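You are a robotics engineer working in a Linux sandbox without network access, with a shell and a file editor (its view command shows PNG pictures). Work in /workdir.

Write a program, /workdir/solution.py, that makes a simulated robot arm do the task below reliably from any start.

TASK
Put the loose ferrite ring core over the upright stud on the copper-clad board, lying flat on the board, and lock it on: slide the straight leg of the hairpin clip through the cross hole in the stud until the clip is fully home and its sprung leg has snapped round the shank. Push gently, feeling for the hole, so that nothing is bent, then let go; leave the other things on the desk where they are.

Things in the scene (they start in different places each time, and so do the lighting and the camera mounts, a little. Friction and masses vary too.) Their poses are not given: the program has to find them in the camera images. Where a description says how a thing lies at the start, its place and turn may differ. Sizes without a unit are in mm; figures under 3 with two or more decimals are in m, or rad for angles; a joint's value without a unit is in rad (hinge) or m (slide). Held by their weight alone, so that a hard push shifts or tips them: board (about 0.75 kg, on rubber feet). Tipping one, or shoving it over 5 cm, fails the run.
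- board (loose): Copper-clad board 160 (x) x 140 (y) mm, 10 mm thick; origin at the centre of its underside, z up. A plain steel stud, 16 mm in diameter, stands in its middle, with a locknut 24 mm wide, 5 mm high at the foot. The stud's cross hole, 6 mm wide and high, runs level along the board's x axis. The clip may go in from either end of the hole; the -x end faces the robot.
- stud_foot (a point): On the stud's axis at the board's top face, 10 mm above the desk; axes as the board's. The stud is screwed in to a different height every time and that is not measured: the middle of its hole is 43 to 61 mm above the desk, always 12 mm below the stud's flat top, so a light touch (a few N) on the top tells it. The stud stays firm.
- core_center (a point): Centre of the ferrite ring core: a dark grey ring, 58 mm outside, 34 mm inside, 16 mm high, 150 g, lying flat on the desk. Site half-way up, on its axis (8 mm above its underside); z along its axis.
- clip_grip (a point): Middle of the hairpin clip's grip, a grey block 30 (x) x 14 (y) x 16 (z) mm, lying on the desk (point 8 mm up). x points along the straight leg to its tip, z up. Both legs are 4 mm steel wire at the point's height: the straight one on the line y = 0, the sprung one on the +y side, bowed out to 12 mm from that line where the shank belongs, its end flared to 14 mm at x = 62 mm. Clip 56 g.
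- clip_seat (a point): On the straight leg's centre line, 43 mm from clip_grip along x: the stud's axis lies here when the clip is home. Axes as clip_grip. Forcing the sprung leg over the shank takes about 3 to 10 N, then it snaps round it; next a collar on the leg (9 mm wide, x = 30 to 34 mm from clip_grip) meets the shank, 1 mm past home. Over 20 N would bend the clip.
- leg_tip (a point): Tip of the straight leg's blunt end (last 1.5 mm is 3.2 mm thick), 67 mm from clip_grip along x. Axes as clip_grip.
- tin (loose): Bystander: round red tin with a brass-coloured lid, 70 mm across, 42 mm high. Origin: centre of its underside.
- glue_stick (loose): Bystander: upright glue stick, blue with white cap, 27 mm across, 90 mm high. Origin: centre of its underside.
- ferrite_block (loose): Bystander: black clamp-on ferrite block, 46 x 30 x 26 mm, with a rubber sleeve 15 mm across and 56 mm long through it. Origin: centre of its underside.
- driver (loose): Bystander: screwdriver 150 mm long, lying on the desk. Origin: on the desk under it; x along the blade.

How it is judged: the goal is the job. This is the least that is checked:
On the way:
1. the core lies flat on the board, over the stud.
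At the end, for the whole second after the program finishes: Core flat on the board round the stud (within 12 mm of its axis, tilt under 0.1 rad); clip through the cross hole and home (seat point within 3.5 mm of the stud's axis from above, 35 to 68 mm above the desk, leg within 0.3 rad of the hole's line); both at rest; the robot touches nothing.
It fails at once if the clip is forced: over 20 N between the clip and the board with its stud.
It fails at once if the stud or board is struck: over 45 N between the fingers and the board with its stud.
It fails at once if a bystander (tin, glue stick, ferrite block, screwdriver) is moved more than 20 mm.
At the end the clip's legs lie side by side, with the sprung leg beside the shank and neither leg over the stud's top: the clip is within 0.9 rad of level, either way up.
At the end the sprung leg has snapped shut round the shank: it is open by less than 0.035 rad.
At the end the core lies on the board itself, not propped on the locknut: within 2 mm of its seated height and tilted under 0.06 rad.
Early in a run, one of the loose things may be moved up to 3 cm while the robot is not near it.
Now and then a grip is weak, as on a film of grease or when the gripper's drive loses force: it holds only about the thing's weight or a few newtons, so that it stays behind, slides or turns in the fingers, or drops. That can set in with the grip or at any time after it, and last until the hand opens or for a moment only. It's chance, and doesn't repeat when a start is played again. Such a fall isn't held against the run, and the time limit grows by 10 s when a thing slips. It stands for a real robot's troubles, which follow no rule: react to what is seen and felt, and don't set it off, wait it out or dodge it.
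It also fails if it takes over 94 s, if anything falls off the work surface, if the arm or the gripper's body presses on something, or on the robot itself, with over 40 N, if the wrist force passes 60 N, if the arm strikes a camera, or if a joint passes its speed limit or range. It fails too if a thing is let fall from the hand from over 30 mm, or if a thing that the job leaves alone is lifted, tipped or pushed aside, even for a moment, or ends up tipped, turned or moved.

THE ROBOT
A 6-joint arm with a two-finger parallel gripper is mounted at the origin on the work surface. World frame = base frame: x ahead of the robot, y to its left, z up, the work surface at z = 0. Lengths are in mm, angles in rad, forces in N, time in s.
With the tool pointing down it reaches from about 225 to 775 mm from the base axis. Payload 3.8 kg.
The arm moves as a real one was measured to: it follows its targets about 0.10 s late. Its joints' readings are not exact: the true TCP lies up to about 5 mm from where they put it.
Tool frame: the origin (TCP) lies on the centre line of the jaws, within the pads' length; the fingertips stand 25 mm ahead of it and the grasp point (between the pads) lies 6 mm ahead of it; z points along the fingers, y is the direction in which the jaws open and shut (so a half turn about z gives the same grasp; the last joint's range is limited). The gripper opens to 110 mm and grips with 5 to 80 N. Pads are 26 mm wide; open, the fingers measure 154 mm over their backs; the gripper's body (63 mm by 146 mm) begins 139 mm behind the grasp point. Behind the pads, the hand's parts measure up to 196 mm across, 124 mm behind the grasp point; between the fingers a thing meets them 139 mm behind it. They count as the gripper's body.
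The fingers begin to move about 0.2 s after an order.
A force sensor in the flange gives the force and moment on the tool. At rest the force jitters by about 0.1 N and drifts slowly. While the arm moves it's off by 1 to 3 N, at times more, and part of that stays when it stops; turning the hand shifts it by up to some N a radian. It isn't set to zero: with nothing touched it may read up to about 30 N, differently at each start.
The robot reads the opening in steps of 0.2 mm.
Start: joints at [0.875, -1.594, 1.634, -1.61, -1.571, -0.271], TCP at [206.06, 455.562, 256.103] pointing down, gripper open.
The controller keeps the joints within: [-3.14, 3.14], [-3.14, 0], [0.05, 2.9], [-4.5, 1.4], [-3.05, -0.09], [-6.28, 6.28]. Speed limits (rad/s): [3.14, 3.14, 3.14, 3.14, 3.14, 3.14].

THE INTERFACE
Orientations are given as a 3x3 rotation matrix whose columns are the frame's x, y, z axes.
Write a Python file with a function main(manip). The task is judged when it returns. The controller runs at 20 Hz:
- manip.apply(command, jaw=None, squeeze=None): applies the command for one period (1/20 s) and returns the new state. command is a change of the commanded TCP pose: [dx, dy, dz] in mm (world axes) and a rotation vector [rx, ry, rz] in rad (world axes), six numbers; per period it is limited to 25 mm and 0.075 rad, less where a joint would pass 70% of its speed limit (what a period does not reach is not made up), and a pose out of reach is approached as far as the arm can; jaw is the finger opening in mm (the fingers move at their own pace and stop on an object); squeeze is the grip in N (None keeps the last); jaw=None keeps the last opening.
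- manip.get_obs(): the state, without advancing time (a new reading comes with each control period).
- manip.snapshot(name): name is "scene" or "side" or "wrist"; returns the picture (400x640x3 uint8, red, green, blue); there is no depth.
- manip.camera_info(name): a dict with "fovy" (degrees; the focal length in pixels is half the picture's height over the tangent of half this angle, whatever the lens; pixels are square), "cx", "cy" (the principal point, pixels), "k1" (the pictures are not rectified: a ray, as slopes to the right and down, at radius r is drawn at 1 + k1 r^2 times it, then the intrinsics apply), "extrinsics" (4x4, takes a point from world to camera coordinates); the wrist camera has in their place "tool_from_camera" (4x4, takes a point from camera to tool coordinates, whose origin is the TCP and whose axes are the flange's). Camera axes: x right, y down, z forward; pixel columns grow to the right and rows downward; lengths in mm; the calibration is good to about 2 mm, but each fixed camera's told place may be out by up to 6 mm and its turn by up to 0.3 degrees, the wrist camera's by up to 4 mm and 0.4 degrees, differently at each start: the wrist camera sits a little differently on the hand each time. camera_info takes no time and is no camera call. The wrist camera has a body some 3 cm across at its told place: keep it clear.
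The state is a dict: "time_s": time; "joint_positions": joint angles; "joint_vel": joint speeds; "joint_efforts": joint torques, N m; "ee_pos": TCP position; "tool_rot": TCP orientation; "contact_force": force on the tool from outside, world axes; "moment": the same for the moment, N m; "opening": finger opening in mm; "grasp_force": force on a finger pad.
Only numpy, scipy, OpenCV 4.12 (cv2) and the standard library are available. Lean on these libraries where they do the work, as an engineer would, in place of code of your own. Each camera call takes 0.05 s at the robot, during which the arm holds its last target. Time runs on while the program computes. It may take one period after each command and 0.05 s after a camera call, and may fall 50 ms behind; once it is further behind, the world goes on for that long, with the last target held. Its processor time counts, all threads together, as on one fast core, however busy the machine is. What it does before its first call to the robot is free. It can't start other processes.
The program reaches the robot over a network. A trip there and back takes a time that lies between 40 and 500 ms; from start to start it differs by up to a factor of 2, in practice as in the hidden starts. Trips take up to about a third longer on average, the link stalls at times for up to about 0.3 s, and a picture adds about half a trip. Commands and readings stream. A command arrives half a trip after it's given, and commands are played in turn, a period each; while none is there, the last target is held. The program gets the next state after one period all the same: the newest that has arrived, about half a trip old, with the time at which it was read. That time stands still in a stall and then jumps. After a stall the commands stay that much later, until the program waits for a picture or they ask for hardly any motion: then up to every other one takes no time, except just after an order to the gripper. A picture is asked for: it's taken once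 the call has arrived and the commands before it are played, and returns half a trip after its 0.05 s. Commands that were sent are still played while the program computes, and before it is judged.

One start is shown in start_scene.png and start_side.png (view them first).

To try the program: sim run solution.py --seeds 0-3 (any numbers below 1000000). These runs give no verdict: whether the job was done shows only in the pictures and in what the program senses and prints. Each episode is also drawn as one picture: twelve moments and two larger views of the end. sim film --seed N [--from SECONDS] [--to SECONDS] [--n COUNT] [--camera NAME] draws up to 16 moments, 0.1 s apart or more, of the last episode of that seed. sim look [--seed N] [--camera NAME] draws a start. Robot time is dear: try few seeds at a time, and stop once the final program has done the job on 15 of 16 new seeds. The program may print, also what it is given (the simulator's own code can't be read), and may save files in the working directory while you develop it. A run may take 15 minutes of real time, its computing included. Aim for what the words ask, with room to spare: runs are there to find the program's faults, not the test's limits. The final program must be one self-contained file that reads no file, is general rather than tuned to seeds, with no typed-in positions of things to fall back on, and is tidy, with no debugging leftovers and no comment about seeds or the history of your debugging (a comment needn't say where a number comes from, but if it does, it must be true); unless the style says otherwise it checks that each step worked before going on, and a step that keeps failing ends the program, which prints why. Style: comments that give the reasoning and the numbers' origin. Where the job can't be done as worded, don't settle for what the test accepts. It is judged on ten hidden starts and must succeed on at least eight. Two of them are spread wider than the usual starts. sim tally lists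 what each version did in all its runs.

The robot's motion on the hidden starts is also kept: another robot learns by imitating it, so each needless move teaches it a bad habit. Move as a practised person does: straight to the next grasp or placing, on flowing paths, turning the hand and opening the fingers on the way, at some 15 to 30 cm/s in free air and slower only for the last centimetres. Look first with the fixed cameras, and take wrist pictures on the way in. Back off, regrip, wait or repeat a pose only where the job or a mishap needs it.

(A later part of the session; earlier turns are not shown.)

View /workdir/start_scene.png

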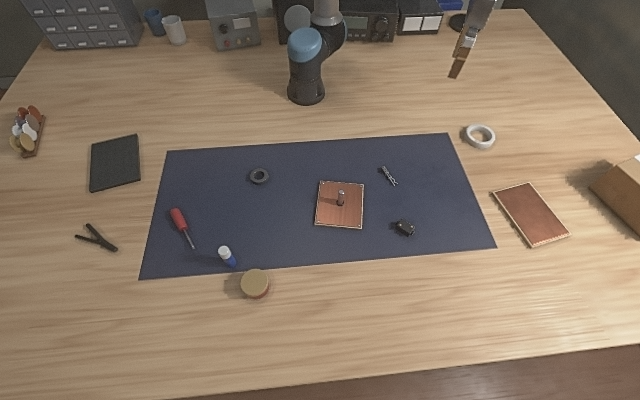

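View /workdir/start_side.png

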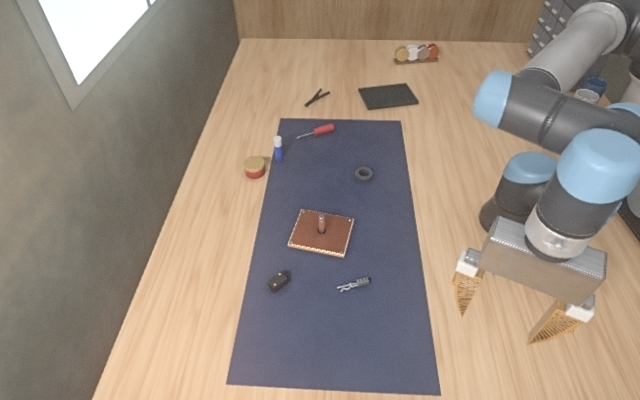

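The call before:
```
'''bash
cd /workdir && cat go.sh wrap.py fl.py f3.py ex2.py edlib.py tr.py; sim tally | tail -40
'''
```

```text
#!/bin/bash
# usage: go.sh seeds [faultfile]
cd /workdir; cat solution.py wrap.py $2 > dev.py; sim run dev.py --seeds $1

# ---- development wrapper
import pickle as _pk, os as _os, builtins as _b, sys as _sys
np.set_printoptions(precision=2,suppress=True,linewidth=200)
class _M:
    def __init__(s,m): s.m=m;s.log=[];s.pics=[];s.p=m.get_obs()['ee_pos'].copy();s.o=m.get_obs();s.txt=[];s.calls=[];s.F={}
    def get_obs(s): return s.m.get_obs()
    def camera_info(s,n): return s.m.camera_info(n)
    def apply(s,c,jaw=None,squeeze=None):
        c,jaw,squeeze=_fault(s,c,jaw,squeeze)
        o=s.o=s.m.apply(c,jaw=jaw,squeeze=squeeze);s.p=s.p+c[:3]
        s.log.append(np.r_[o['time_s'],s.p,o['ee_pos'],o['contact_force'],o['opening'],o['grasp_force'],np.arctan2(-o['tool_rot'][1,0],-o['tool_rot'][0,0]),o['moment']]);return o
    def snapshot(s,n):
        im=s.m.snapshot(n);s.pics.append((n,im,s.m.camera_info(n),s.m.get_obs()));return im
def _fault(s,c,j,q): return c,j,q
def _stack():
    f=_sys._getframe();r=[]
    while f: r.append(f.f_code.co_name);f=f.f_back
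    return r
def _fmt(x):
    if isinstance(x,(float,np.floating)): return '%.2f'%x
    if isinstance(x,Pose): return '%s@%.3f'%(x.pos,x.yaw)
    return str(x)
_WATCH={'recognise_core':['agreement'],'recognise_clip':['agreement','reach'],'find_stud_top':['quality','shift'],'find_board':['agreement'],'core_offset':['agreement'],
 'aim':['agreement'],'touch_top':['touch','stiffness'],'enter_hole':['y','z'],'push':['distance','goal'],'drive_home':['attempt','short','offset','agreement'],'report':['agreement'],'place_core':['agreement'],'camera_error':[],'take':[],'roll_over':[],'lay_down':[]}
_main=main
def main(m):
    global print
    w=_M(m);key='%d'%abs(m.camera_info('scene')['extrinsics'][0,3]*100);w.key=int(key);line=[]
    def print(*a):
        if line: t=' | '.join(line);w.txt.append(t);_b.print('      '+t);line.clear()
        t='%5.1f '%m.get_obs()['time_s']+' '.join(map(_fmt,a));w.txt.append(t);_b.print(t)
    def local(f,ev,r):
        if ev=='return':
            n=f.f_code.co_name;L=f.f_locals;a=[_fmt(L[k]) for k in _WATCH[n] if k in L];S=L.get('self')
            if n in('recognise_core','recognise_clip') and r: a+=[_fmt(r[0])]+([['up','down','side'][[r[1] is x for x in(UPRIGHT,UPSIDE_DOWN,ON_SIDE)].index(True)]] if r[1] else [])
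            if n=='camera_error':a.append(_fmt(r))
            if n=='aim':a.append(_fmt(S.grasp))
            if n=='take':a.append('open %.1f'%S.arm.state['opening'])
            if n=='core_offset' and 'core' in L:a.append(_fmt(S.board.local(L['core'].pos)[:2]))
            if n=='place_core' and S.stud:a+=[_fmt(S.board),'top %.1f'%(S.stud.pos[2]-S.board.pos[2]),'land %.1f'%(S.arm.pos[2]-L['seat'][2])]
            if n=='drive_home':a.append('board '+_fmt(S.stud.local(L['origin'])[:2]))
            if n=='report' and 'agreement' in L:a.append(_fmt(L['clip'].local(S.stud.pos)[:2]))
            if n in('take','place_core','aim','drive_home','report'):print(n,*a)
            else:line.append(n.replace('find_','').replace('recognise_','')+' '+' '.join(a))
        return local
    def wrapf(fn):
        def g(*a,**k):
            def tr(f,ev,r):
                if f.f_code is fn.__code__: f.f_trace_lines=False;return local
            old=_sys.gettrace();cell={}
            def once(f,ev,r):
                _sys.settrace(lambda *x:None);f.f_trace_lines=False;return local
            _sys.settrace(once);return fn(*a,**k)
        return g
    for n in _WATCH:
        if n in globals(): globals()[n]=wrapf(globals()[n])
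        else: setattr(Job,n,wrapf(getattr(Job,n)))
    try: _main(w)
    finally:
        _sys.settrace(None);print('key',key);_pk.dump((np.array(w.log),w.pics,w.txt),open('/workdir/r/%s.pkl'%key,'wb'))
def _fault(s,c,j,q):
    st=_stack();F=s.F
    if 'plan' not in F:F.update(plan=list(_PLAN.get(s.key,[])),n=0,on=None)
    closed=j is not None and j in (46.,2.,4.)
    if not closed:F['on']=None;F['n']=0
    if F['plan'] and closed and F['on'] is None:
        a,b,n,kind=F['plan'][0]
        if a in st and b in st and (kind!='drop2' or 'travel' not in st and 'take' not in st):
            F['n']+=1
            if F['n']>=n:F['on']=[kind,0];F['plan'].pop(0);F['n']=0;print('FAULT',kind,s.p)
    if F['on']:
        kind=F['on'][0];F['on'][1]+=1;t=F['on'][1];w=j+12
        if kind.startswith('drop') and t<=5:j=w+1.5
        if kind=='weak':j=w-.1
        if kind=='blip' and t<=3:j=w-.02
    return c,j,q
_PLAN={7321:[('fit_clip','touch_top',1,'drop')],
 9518:[('fit_clip','travel',24,'drop'),('fit_clip','push',1,'weak')],
 13813:[('place_core','travel',20,'drop'),('fit_clip','travel',30,'drop')],
 7362:[('fit_clip','enter_hole',10,'drop')]}
def _fault(s,c,j,q):
    st=_stack();F=s.F
    if 'plan' not in F:F.update(plan=list(_PLAN.get(s.key,[])),n=0,on=None)
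    closed=j is not None and j in (46.,2.,4.)
    if not closed:F['on']=None;F['n']=0
    if F['plan'] and closed and F['on'] is None:
        a,b,n,kind=F['plan'][0]
        if a in st and b in st and (kind!='drop2' or 'travel' not in st and 'take' not in st):
            F['n']+=1
            if F['n']>=n:F['on']=[kind,0];F['plan'].pop(0);F['n']=0;print('FAULT',kind,s.p)
    if F['on']:
        kind=F['on'][0];F['on'][1]+=1;t=F['on'][1];w=j+12
        if kind.startswith('drop') and t<=5:j=w+1.5
        if kind=='weak':j=w-.1
        if kind=='blip' and t<=3:j=w-.02
    return c,j,q
"""Put the ferrite core over the stud and lock it on with the hairpin clip.

The fixed cameras tell roughly where things are; a wrist picture on the way in
tells exactly. The cross hole leaves the leg only 1 mm a side, far less than the
arm's and the cameras' errors, so the leg is aimed by relative measurements in
which those errors cancel: sideways from one picture that shows both the leg and
the stud's top, in height from touching that top with the leg itself.

Every step is checked. After a mishap, what is badly held is put down, what is
lost is looked for, and the step starts again from the grasp.

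Lengths are in mm, angles in rad, forces in N. Positions are in the world as the
joint readings tell it, in which the desk may lie a few mm off z = 0.
"""
from collections import deque, namedtuple

import cv2
import numpy as np
from numpy.linalg import norm
from scipy.ndimage import uniform_filter1d
from scipy.optimize import minimize
from scipy.spatial.transform import Rotation

cv2.setNumThreads(1)  # The processor time of all threads counts, so more gain nothing.

# From the task's description.
PERIOD = 0.05
FINGERTIP = 25.0          # Ahead of the TCP.
BOARD_HALF = np.array([80.0, 70.0])
BOARD_TOP = 10.0
STUD_RADIUS = 8.0
MEAN_STUD_TOP = 64.0      # The hole is at 43 to 61 mm, the top 12 mm above it.
HOLE_DEPTH = 12.0
CORE_WIDTH = 58.0
BLOCK_WIDTH = 14.0        # Of the clip's grip block, as is its height.
BLOCK_HEIGHT = 16.0
WIRE_RADIUS = 2.0
LEG_HEIGHT = 8.0          # Of the legs' centre lines when the clip lies flat.
SEAT = 43.0               # From the block's middle along the straight leg, as is TIP.
TIP = 67.0

# Motion.
SPEED = 290.0             # mm/s in free air.
ACCELERATION = 700.0      # mm/s^2: full speed in 0.4 s.
TURN_RATE = 1.3           # rad/s, under the controller's 1.5.
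TRAVEL = 130.0            # TCP height at which what is carried clears the 90 mm glue stick.
STAND_BACK = 20.0         # Looking from this far short keeps a thing clear of the fingers.

# Grips. A rise is the TCP's height over the underside of what is taken.
CORE_JAW = 76.0           # 9 mm a side round the core.
CORE_SQUEEZE = 25.0       # Ample for 1.5 N of weight.
CORE_RISE = FINGERTIP + 4.5  # Allows for the arm's error: the desk's height is not known yet.
CLIP_JAW = 30.0           # Narrow, because the clip may lie right beside the board.
CLIP_SQUEEZE = 60.0       # Firm: a touch at the tip has a 60 mm lever on the pads.
CLIP_RISE = FINGERTIP + 2.0  # Deep, because the pads are softest at their very tips.
LOOSE_SQUEEZE = 12.0      # Carries either thing, but lets the desk press it level.

# Feeling. Readings trail the orders by about 0.2 s, so the speed sets the overshoot.
FEEL_SPEED = 5.0          # mm/s: 1 mm of overshoot.
PUSH_LIMIT = 13.0         # Above the 10 N the snap may take, under the 20 N that bend the clip.

TRIES = 8
UP = np.array([0.0, 0.0, 1.0])


class Mishap(Exception):
    """A step did not work; the message tells what was seen or felt."""


def turn(yaw):
    """Rotation about the vertical."""
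    c, s = np.cos(yaw), np.sin(yaw)
    return np.array([[c, -s, 0.0], [s, c, 0.0], [0.0, 0.0, 1.0]])


def wrap(angle):
    return (angle + np.pi) % (2 * np.pi) - np.pi


def at_height(point, z):
    return np.array([point[0], point[1], z])


def spread(reach, step):
    """Evenly stepped values from about -reach to reach, with 0 among them."""
    count = round(reach / step)
    return step * np.arange(-count, count + 1)


def lattice(*axes):
    return np.stack(np.meshgrid(*axes, indexing="ij"), -1)


class Pose(namedtuple("Pose", "pos yaw")):
    """A level frame: its origin and its turn about the vertical."""

    def world(self, local):
        return self.pos + np.asarray(local) @ turn(self.yaw).T

    def local(self, world):
        return (world - self.pos) @ turn(self.yaw)

    def covers(self, world, half_sizes):
        """Whether points lie over a rectangle centred on this frame."""
        return (np.abs(self.local(world)[..., :2]) <= half_sizes).all(-1)

    def at(self, z):
        return Pose(at_height(self.pos, z), self.yaw)


# ------------------------------------------------------------------------------ outlines
# An outline is an array [points, outward normals] of a thing's edges seen from above, with
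# the origin on its underside. Edges, unlike colours, survive glare and tinted light.

def polyline(corners, z, step):
    """Edge points along the corners, with normals to the right of the way."""
    points, normals = [], []
    for a, b in zip(np.array(corners, float), np.array(corners[1:], float)):
        count = max(1, round(norm(b - a) / step))
        dx, dy = (b - a) / norm(b - a)
        points += [[*(a + (i + 0.5) / count * (b - a)), z] for i in range(count)]
        normals += [[dy, -dx, 0.0]] * count
    return np.array([points, normals])


def rectangle(x, y, z, step):
    return polyline([(-x, -y), (x, -y), (x, y), (-x, y), (-x, -y)], z, step)


def circle(radius, z, count):
    angles = np.linspace(0, 2 * np.pi, count, endpoint=False)
    normals = np.c_[np.cos(angles), np.sin(angles), np.zeros(count)]
    return np.array([radius * normals + z * UP, normals])


def wire(centre_line, z):
    points, normals = polyline(centre_line, z, 1.5)
    return np.hstack([[points + side * WIRE_RADIUS * normals, side * normals] for side in (1, -1)])


def fingertips(opening):
    """Both fingertips' silhouettes in the tool frame, as fitted to wrist pictures."""
    t = np.linspace(0.08, 0.92, 14)[:, None]
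    points, normals = [], []
    for side in (1, -1):
        front = np.array([-13.0, side * (opening / 2 - 0.3), FINGERTIP - 2])
        back = front + [26.0, 0.0, 0.0]
        points += [front + t * (back - front),
                   front + [0, side, 0] + 30 * t * [0, 0.43 * side, -1],
                   back + 30 * t * [0, 0.03 * side, -1]]
        normals += [np.tile(normal, (len(t), 1)) for normal in
                    ([0, -side, 0], [-0.9, 0.4 * side, 0], [0.4, -0.9 * side, 0])]
    return np.array([np.vstack(points), np.vstack(normals)])


def clip_drawing():
    """The clip's brightness at 3 mm a cell, rows along its length: wires 1, block 0.5."""
    drawing = np.zeros((39, 108), np.float32)  # Drawn at 1 mm a pixel, the block round (28, 16).
    drawing[9:24, 13:44] = 0.5
    legs = [np.int32(np.rint(line) + (28, 16)) for line in (SPRUNG_LEG, [(15, 0), (65, 0)])]
    cv2.polylines(drawing, legs, False, 1.0, 3)
    coarse = cv2.resize(drawing.T, (13, 36), interpolation=cv2.INTER_AREA)
    return cv2.GaussianBlur(coarse, (0, 0), 0.6)


CORE = np.hstack([circle(CORE_WIDTH / 2, 16, 72), circle(17, 16, 48)])
STUD_TOP = circle(STUD_RADIUS, 0, 36)
BOARD = rectangle(*BOARD_HALF, BOARD_TOP, 3)
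# Pictures show the copper ending 3 mm inside a pale rim. On the mat the rim's outer edge is
# the plainer one, on bare wood its inner edge.
BOARD_RIM = np.hstack([BOARD, rectangle(*(BOARD_HALF - 3), BOARD_TOP, 3)])

# The sprung leg's centre line was traced in a wrist picture. The straight leg's outline is
# broken at the collar; the edges across it, at the collar and the tip, fix it lengthways.
WAIST = 52.0
SPRUNG_LEG = [(15, 5.6), (30.5, 6.8), (34.8, 5.2), (37.8, 8.6), (SEAT, 10.2), (48.2, 8.6),
              (WAIST, 5.0), (60.6, 12.3)]
LEGS = np.hstack(
    [wire(line, LEG_HEIGHT) for line in ([(16, 0), (29, 0)], [(35, 0), (66, 0)], SPRUNG_LEG)]
    + [polyline([(x, -y), (x, y)], LEG_HEIGHT, 1) for x, y in ((TIP, 1.6), (34, 4), (30, -4))])
CLIP = np.hstack([LEGS, rectangle(15, BLOCK_WIDTH / 2, BLOCK_HEIGHT, 1.5)])
CLIP_DRAWING = clip_drawing()

# The ways the clip can lie: its whole outline, and that of its legs if they are level.
Lie = namedtuple("Lie", "outline legs")
UPRIGHT = Lie(CLIP, LEGS)
UPSIDE_DOWN = Lie(CLIP * [1, -1, 1], LEGS * [1, -1, 1])
ON_SIDE = Lie(np.hstack([wire([(16, 0), (66, 0)], 12),
                         rectangle(15, BLOCK_HEIGHT / 2, BLOCK_WIDTH, 1.5)]), None)


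# -------------------------------------------------------------------------------- vision

class Shot:
    """A picture, its camera's pose (4x4, camera to world), and 1 where the view is clear."""

    def __init__(self, image, info, pose, clear=None):
        self.image = cv2.GaussianBlur(image.astype(np.float32), (0, 0), 0.6)
        self.clear = np.ones(image.shape[:2], np.float32) if clear is None else clear
        self.focal = image.shape[0] / 2 / np.tan(np.radians(info["fovy"]) / 2)
        self.centre = np.array([info["cx"], info["cy"]])
        self.k1 = info["k1"]
        self.rot, self.pos = pose[:3, :3], pose[:3, 3]

    def project(self, points):
        local = (points - self.pos) @ self.rot
        slope = local[..., :2] / local[..., 2:]
        # The cap lies outside the picture; without it the lens model folds far points back in.
        r2 = np.minimum(slope[..., :1] ** 2 + slope[..., 1:] ** 2, 3.0)
        return self.centre + self.focal * slope * (1 + self.k1 * r2)

    def sample(self, image, points, border):
        pixels = self.project(points).astype(np.float32).reshape(-1, points.shape[-2], 2)
        return cv2.remap(image, pixels, None, cv2.INTER_LINEAR, borderMode=border)

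    def colours(self, points):
        return self.sample(self.image, points, cv2.BORDER_REPLICATE).reshape(points.shape)

    def steps(self, points, normals):
        """Colour just inside each edge point less that just outside, about a pixel each way."""
        return self.colours(points - 0.6 * normals) - self.colours(points + 0.6 * normals)


# Scores for how well an outline sits on a picture's edges. The root keeps a few strong
< truncated lines 325-945 >
...y() and arm.state["ee_pos"][2] < seat[2] + 2
        arm.release(CORE_JAW)
        beside = arm.look()
        # A 34 mm bore under 5 mm off the 24 mm locknut's axis cannot rest on it. If it was
        # not felt to reach the board, leave room for the picture's error too.
        if self.core_offset(beside) > (5.0 if felt_board else 3.5):
            raise Mishap("the core is not seated round the stud")

        # The two lines of sight to the stud's top cross at its height, to about 2 mm.
        rays = [(above.pos, top.pos), (beside.pos, find_stud_top(beside, top, (8, 5)).pos)]
        self.stud = self.board.at(intersect(rays)[2])

    def core_offset(self, shot):
        """How far the core lies from the stud's axis; infinite if it is not there."""
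        self.find_board(shot)
        core, agreement = search(shot, CORE, Pose(self.board.pos + BOARD_TOP * UP, 0.0), 12, 1.0)
        core = refine(shot, CORE, core, any_edge, (0.5, 0.5, 0, 0))
        return norm((core.pos - self.board.pos)[:2]) if agreement > 0.35 else np.inf

    # ---- The clip.

    def fit_clip(self, guesses):
        arm = self.arm
        clip, lie = self.locate(guesses, recognise_clip, CLIP_JAW)
        if lie is ON_SIDE:
            clip, lie = self.locate([self.roll_over(clip)], recognise_clip, CLIP_JAW)
        if lie is ON_SIDE:
            raise Mishap("the clip still lies on its side")
        rise = self.take(clip, CLIP_RISE, CLIP_SQUEEZE, BLOCK_WIDTH)
        if self.floor(clip.world([TIP - 5, 0, 0])) > self.floor(clip.pos):
            raise Mishap("the clip lay tilted, with its legs on the board")
        self.aim(lie, rise)
        zero = self.enter_hole(self.touch_top())
        self.fitted = self.drive_home(lie, zero), lie
        arm.release(CLIP_JAW)
        arm.move(arm.pos + 50 * UP)

    def roll_over(self, clip):
        """Lay a clip that fell on its side level again; returns about where.

        It is set down with the hand leaning past the block's tipping point, which is at
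        atan(16 / 14) = 0.85 rad. At 1 rad the gripper's body still clears the desk. The
        block juts 4 mm from the fingertips, and its low edge must be resting on the desk
        when they part and draw out from under it, or it topples back.
        """
        arm, (place, aside) = self.arm, self.spare_place()
        self.take(clip, FINGERTIP + 4, CORE_SQUEEZE, BLOCK_HEIGHT)
        side = np.sign(aside)
        lean = -1.0 * side  # Away from the board.
        self.travel(place.world([0, 0, TRAVEL]), place.yaw)
        arm.move(place.world([0, 0, 36]), lean=lean, speed=150)
        arm.hold(lambda: False, 0.3)  # Leaning shifts the force sensor's zero.
        arm.creep(place.world([0, 0, 16]), 1.5 * FEEL_SPEED, arm.pressed(UP, 2.5))
        arm.release(BLOCK_HEIGHT + 2)
        arm.move(arm.pose.world([0, 25 * side, 1]), arm.pose.world([0, 25 * side, 40]),
                 lean=lean, radius=10, speed=80)
        return Pose(place.world([0, -18 * side, 0]), place.yaw)

    def tip_at(self, x, y, z):
        """The TCP's place that puts the held leg's tip at x, y, z from the stud top's middle."""
        return self.stud.world(self.grasp + [x - TIP, y, z - LEG_HEIGHT])

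    def aim(self, lie, rise):
        """Bring the leg to just short of the stud's top and measure both in one shot."""
        arm = self.arm
        for _ in range(2):  # A second look only if the board was moved meanwhile.
            planned = self.stud
            goal = planned.world([-15 - TIP, 0, 10 + rise - LEG_HEIGHT])
            if norm(goal - arm.pos) > 50:
                self.travel(goal, planned.yaw, firm=True)
            else:
                arm.move(goal, yaw=planned.yaw)
            shot = arm.look()
            self.find_board(shot)
            self.stud = self.board.at(planned.pos[2])
            if norm(self.stud.pos - planned.pos) < 5:
                break
        self.stud = find_stud_top(shot, self.stud, (3, 3))
        held, agreement = search(shot, lie.legs, Pose(arm.pos - rise * UP, arm.yaw), (10, 3), 0.9)
        # The pads square the clip to the hand. Only the legs' ends are fitted finely: they
        # are what must meet the hole, and the fingers' shadow does not reach them.
        held = refine(shot, lie.legs[:, lie.legs[0, :, 0] > WAIST], held, any_edge, (0.4, 0.4, 0, 0))
        self.grasp = held.local(arm.pos)
        # More than 5 mm forward, the pads would pinch the sprung leg.
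        if arm.empty() or agreement < 0.4 or abs(self.grasp[0]) > 5:
            raise Mishap("the clip has slid or turned in the fingers")

    def touch_top(self):
        """Lower the leg on to the stud; returns the z, as tip_at takes it, at which they met.

        With the tip 2 mm short of the axis, the sprung leg's end passes beside the stud.
        """
        arm, tip_at = self.arm, self.tip_at
        touched, snagged = arm.pressed(UP, 2.3), arm.pressed(-turn(arm.yaw)[:, 0], 3)
        if not arm.move(tip_at(-2, 0, 9), tip_at(-2, 0, 6.5), yaw=self.stud.yaw, radius=4, speed=45,
                        end_speed=2 * FEEL_SPEED, stop=snagged):
            arm.move(tip_at(-15, 0, 10))
            raise Mishap("the clip droops and met the stud's side")
        ramp = []

        def felt():
            ramp.append((arm.state["ee_pos"][2] - tip_at(0, 0, 0)[2], arm.force[2]))
            return touched() or arm.weak()

        if arm.creep(tip_at(-2, 0, 5), 2 * FEEL_SPEED, felt):
            arm.creep(tip_at(-2, 0, -6), FEEL_SPEED, felt)
        for _ in range(2):  # Two readings more, on their way already, lengthen the ramp.
            arm.step(arm.pos, arm.yaw)
            felt()
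        heights, forces = np.array(ramp).T
        near = heights < heights[-1] + 7
        touch, stiffness = contact_height(heights[near], forces[near])
        if arm.weak() or stiffness < 0.45 or stiffness * (touch - heights[-1]) < 1.5:
            raise Mishap("the leg gave way on the stud's top")
        # 5 mm at the tip is a tilt of 0.08 rad; the hole takes 2 in 16, which is 0.125.
        if abs(touch - WIRE_RADIUS) > 5:
            raise Mishap("the clip is tilted in the fingers")
        return touch

    def enter_hole(self, touch):
        """Go down the stud's side and feel for the hole; returns the force sensor's zero.

        It ends with the tip 3 mm past the axis, just before the sprung leg meets the shank.
        """
        arm, tip_at, hole = self.arm, self.tip_at, touch - WIRE_RADIUS - HOLE_DEPTH
        way = [tip_at(-3, 0, touch + 1.5), tip_at(-12, 0, touch + 1.5)]

        def blocked():  # The board slides at 3.5 to 5 N, so less than that must do.
            return (zero - arm.force) @ turn(arm.yaw)[:, 0] > 2.2 or arm.empty() or arm.weak()

        # The leg passes from 1 mm off, so steps of 1.6 mm leave no gaps.
        for y, z in ((0, 0), (0, -1.6), (0, 1.6), (1.4, 0), (-1.4, 0)):
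            arm.move(*way, tip_at(-12, y, hole + z), tip_at(-10, y, hole + z), radius=3, speed=55,
                     end_speed=8)
            zero = np.median(arm.trace("contact_force", 12), axis=0)
            if (arm.creep(tip_at(-5, y, hole + z), 8, blocked)
                    and arm.creep(tip_at(3, y, hole + z), 16, blocked)):
                return zero
            arm.move(tip_at(-12, y, hole + z), speed=55)
            if arm.empty() or arm.weak():
                raise Mishap("the grip gave way at the hole")
            self.find_stud(arm.look())  # Each miss nudges the board.
            way = []
        raise Mishap("the leg did not find the hole")

    def push(self, distance, zero, slope, wiggle):
        """Slide the clip on, working it up and down a little for as long as it is stiff.

        The snap can take more than it takes to slide the board, much of it in friction.
        A wiggle within the hole's play turns that friction upright, where the desk takes it.
        """
        arm = self.arm
        start, ahead = arm.pos, turn(arm.yaw)[:, 0]
        done, goal, phase = 0.0, distance, 0
        for _ in range(round(10 / PERIOD)):  # It takes about 3 s.
            if (done >= goal and not phase) or norm(zero - arm.force) > PUSH_LIMIT or arm.empty():
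                return
            resistance = (zero - arm.force) @ ahead
            reached = (arm.state["ee_pos"] - start) @ ahead
            if resistance > 2 and reached < goal - 4:
                # The waist has yet to pass the axis, however far the board has given way.
                goal = np.clip(reached + WAIST - SEAT + 1.3, goal, distance + 10)
            if phase or resistance > 2.5 and done < goal - 3:
                phase = (phase + 1) % 8  # 2.5 Hz, at which the arm follows 3/4 of the swing.
            speed = 4.0 if phase else 10.0
            if not arm.too_far_ahead(ahead, speed):
                done = min(goal, done + speed * PERIOD)
            lift = slope * done + wiggle * np.sin(np.pi * phase / 4)
            arm.step(start + done * ahead + lift * UP, arm.yaw)

    def drive_home(self, lie, zero):
        """Push until a shot shows the seat on the stud's axis; returns the clip's pose."""
        arm, origin = self.arm, self.stud.pos
        short, offset, slope = TIP - SEAT - 3, self.grasp[0], 0.0
        for attempt in range(4):
            # The collar stops it 1 mm past home; any short, the waist holds the leg open.
            self.push(short + 0.5, zero, slope, 1.0 + 0.3 * attempt)
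            shot = arm.look()
            self.find_stud(shot)
            hand = arm.pose.at(self.stud.pos[2] - HOLE_DEPTH - LEG_HEIGHT)
            seen, agreement = search(shot, lie.legs, Pose(hand.world([-13, 0, 0]), hand.yaw),
                                     (17, 3), 0.9)
            # With the stud in the way this fit is rougher than the last: it only tells a slip.
            slid = agreement > 0.3 and abs(seen.local(arm.pos)[0] - offset) > 2.5
            if slid:
                offset = seen.local(arm.pos)[0]
            clip = Pose(hand.world([-offset, 0, 0]), hand.yaw)
            short = clip.local(self.stud.pos)[0] - SEAT
            if short < 1.2 and (agreement > 0.3 or not arm.empty()):
                return clip
            # Give up if the leg is hardly in, or before the board has been shoved too far.
            if short > TIP - SEAT - 2 or agreement < 0.3 or norm(self.stud.pos - origin) > 25:
                break
            if slid or arm.empty() or arm.weak():
                # Take a new grip. Let go, the clip sags by up to 0.125 rad, its block by 7 mm.
                arm.release(CLIP_JAW)
                arm.move(arm.pose.world([-offset, 0, 0 if slope else -4]), speed=60)
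                arm.grip(CLIP_SQUEEZE, BLOCK_WIDTH)
                offset, slope = 0.0, 0.07
        arm.move(arm.pose.world([-max(10, 42 - short), 0, 0]), speed=30)
        raise Mishap("the clip would not go home")

    def report(self):
        """Look at the finished work from above."""
        clip, lie = self.fitted
        shot = self.arm.look()
        try:
            self.find_stud(shot)
        except Mishap as why:
            print(f"The clip was pushed home, but the last look failed: {why}.")
            return
        clip, agreement = search(shot, lie.outline, clip, (8, 3), 0.9, spread(0.09, 0.03))
        if agreement > 0.3 and abs(clip.local(self.stud.pos)[0] - SEAT) < 3:
            print("Done: the core is seated and the clip is home.")
        else:
            print("The clip was pushed home, but does not look so now that it is let go.")


def main(manip):
    Job(manip).run()
def main(m):
    J=Job(m);a=J.arm;J.board=J.board.at(2.)
    g=J.survey.clips(J.board)[0].at(2.)
    a.jaw=76;J.travel(g.at(TRAVEL).world([-20,0,0]),g.yaw);a.hold(lambda:False,.3);a.look()
    np.set_printoptions(precision=1,suppress=True,linewidth=200)
    rel=a.release
    def release(j):
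        rel(j);print('   z',a.trace('ee_pos',12)[:,2]-2);F=a.trace('contact_force',12)[:,2];print('   F',F-F[0],'M',(a.trace('moment',12)[4]-a.trace('moment',12)[0])*1000,a.trace('contact_force',12)[4]-a.trace('contact_force',12)[0])
    a.release=release
    name=lambda l:['up','down','side'][[l is x for x in(UPRIGHT,UPSIDE_DOWN,ON_SIDE)].index(True)]
    for s in (-1,-1,-1,1,1,-1,1,1):
        c,l=J.locate([g],recognise_clip,30);print(round(a.state['time_s'],1),name(l),c.pos.round(1),'next',s)
        b=np.arctan2(J.board.pos[1],J.board.pos[0])+.4*s
        J.spare_place=lambda:(Pose(turn(b)@[340,0,2],b),s)
        try: g=J.roll_over(c)
        except Mishap as e: print(e);g=Pose(a.pos,a.yaw)
    print(name(J.locate([g],recognise_clip,30)[1]))
s=open('solution.py').read()
def rep(a,b):
    global s
    assert s.count(a)==1,(s.count(a),a)
    s=s.replace(a,b)
def between(a,b,new):
    global s
    i=s.index(a);j=s.index(b,i) if b else len(s);s=s[:i]+new+s[j:]
def save(): open('solution.py','w').write(s)
import sys,pickle,numpy as np
np.set_printoptions(precision=2,suppress=True,linewidth=200,threshold=99999)
L,P,T=pickle.load(open('r/%s.pkl'%sys.argv[1],'rb'));a,b=map(float,sys.argv[2:4]);st=int(sys.argv[4]) if len(sys.argv)>4 else 1
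L=L[(L[:,0]>=a)&(L[:,0]<=b)][::st];y=L[-1,12];R=np.array([[np.cos(y),-np.sin(y),0],[np.sin(y),np.cos(y),0],[0,0,1]])
o=L[0,4:7]*[1,1,0]
print(np.c_[L[:,0],(L[:,1:4]-o)@R,(L[:,4:7]-o)@R,(L[:,7:10]-L[0,7:10])@R,L[:,10:12]])
versions 1-1: 2 runs
version 2, ex.py: 1 runs, on seeds 0; peak wrist force 12 N, highest fall 0 mm, largest shift of a thing to be left alone 0 mm
version 3, probe.py: 20 runs, on seeds 2-21; peak wrist force 0 N, highest fall 0 mm, largest shift of a thing to be left alone 0 mm
version 4, dev.py: 3 runs, on seeds 0-2; peak wrist force 13 N, highest fall 5 mm, largest shift of a thing to be left alone 0 mm
version 5, dev.py: 4 runs, on seeds 0-3; peak wrist force 15 N, highest fall 18 mm, largest shift of a thing to be left alone 0 mm
version 6, dev.py: 4 runs, on seeds 3-6; peak wrist force 17 N, highest fall 5 mm, largest shift of a thing to be left alone 6 mm
version 7, dev.py: 4 runs, on seeds 5-8; peak wrist force 16 N, highest fall 4 mm, largest shift of a thing to be left alone 0 mm
version 8, dev.py: 4 runs, on seeds 5-8; peak wrist force 28 N, highest fall 73 mm, largest shift of a thing to be left alone 0 mm
version 9, ex2.py: 2 runs, on seeds 5,7; peak wrist force 9 N, highest fall 0 mm, largest shift of a thing to be left alone 0 mm
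version 10, dev.py: 4 runs, on seeds 5-8; peak wrist force 16 N, highest fall 72 mm, largest shift of a thing to be left alone 0 mm
version 11, dev.py: 4 runs, on seeds 0-2,8; peak wrist force 24 N, highest fall 70 mm, largest shift of a thing to be left alone 0 mm
version 12, ex2.py: 1 runs, on seeds 2; peak wrist force 60 N, highest fall 22 mm, largest shift of a thing to be left alone 0 mm
version 13, ex2.py: 1 runs, on seeds 2; peak wrist force 46 N, highest fall 1 mm, largest shift of a thing to be left alone 0 mm
The program as it stands hasn't run.
```

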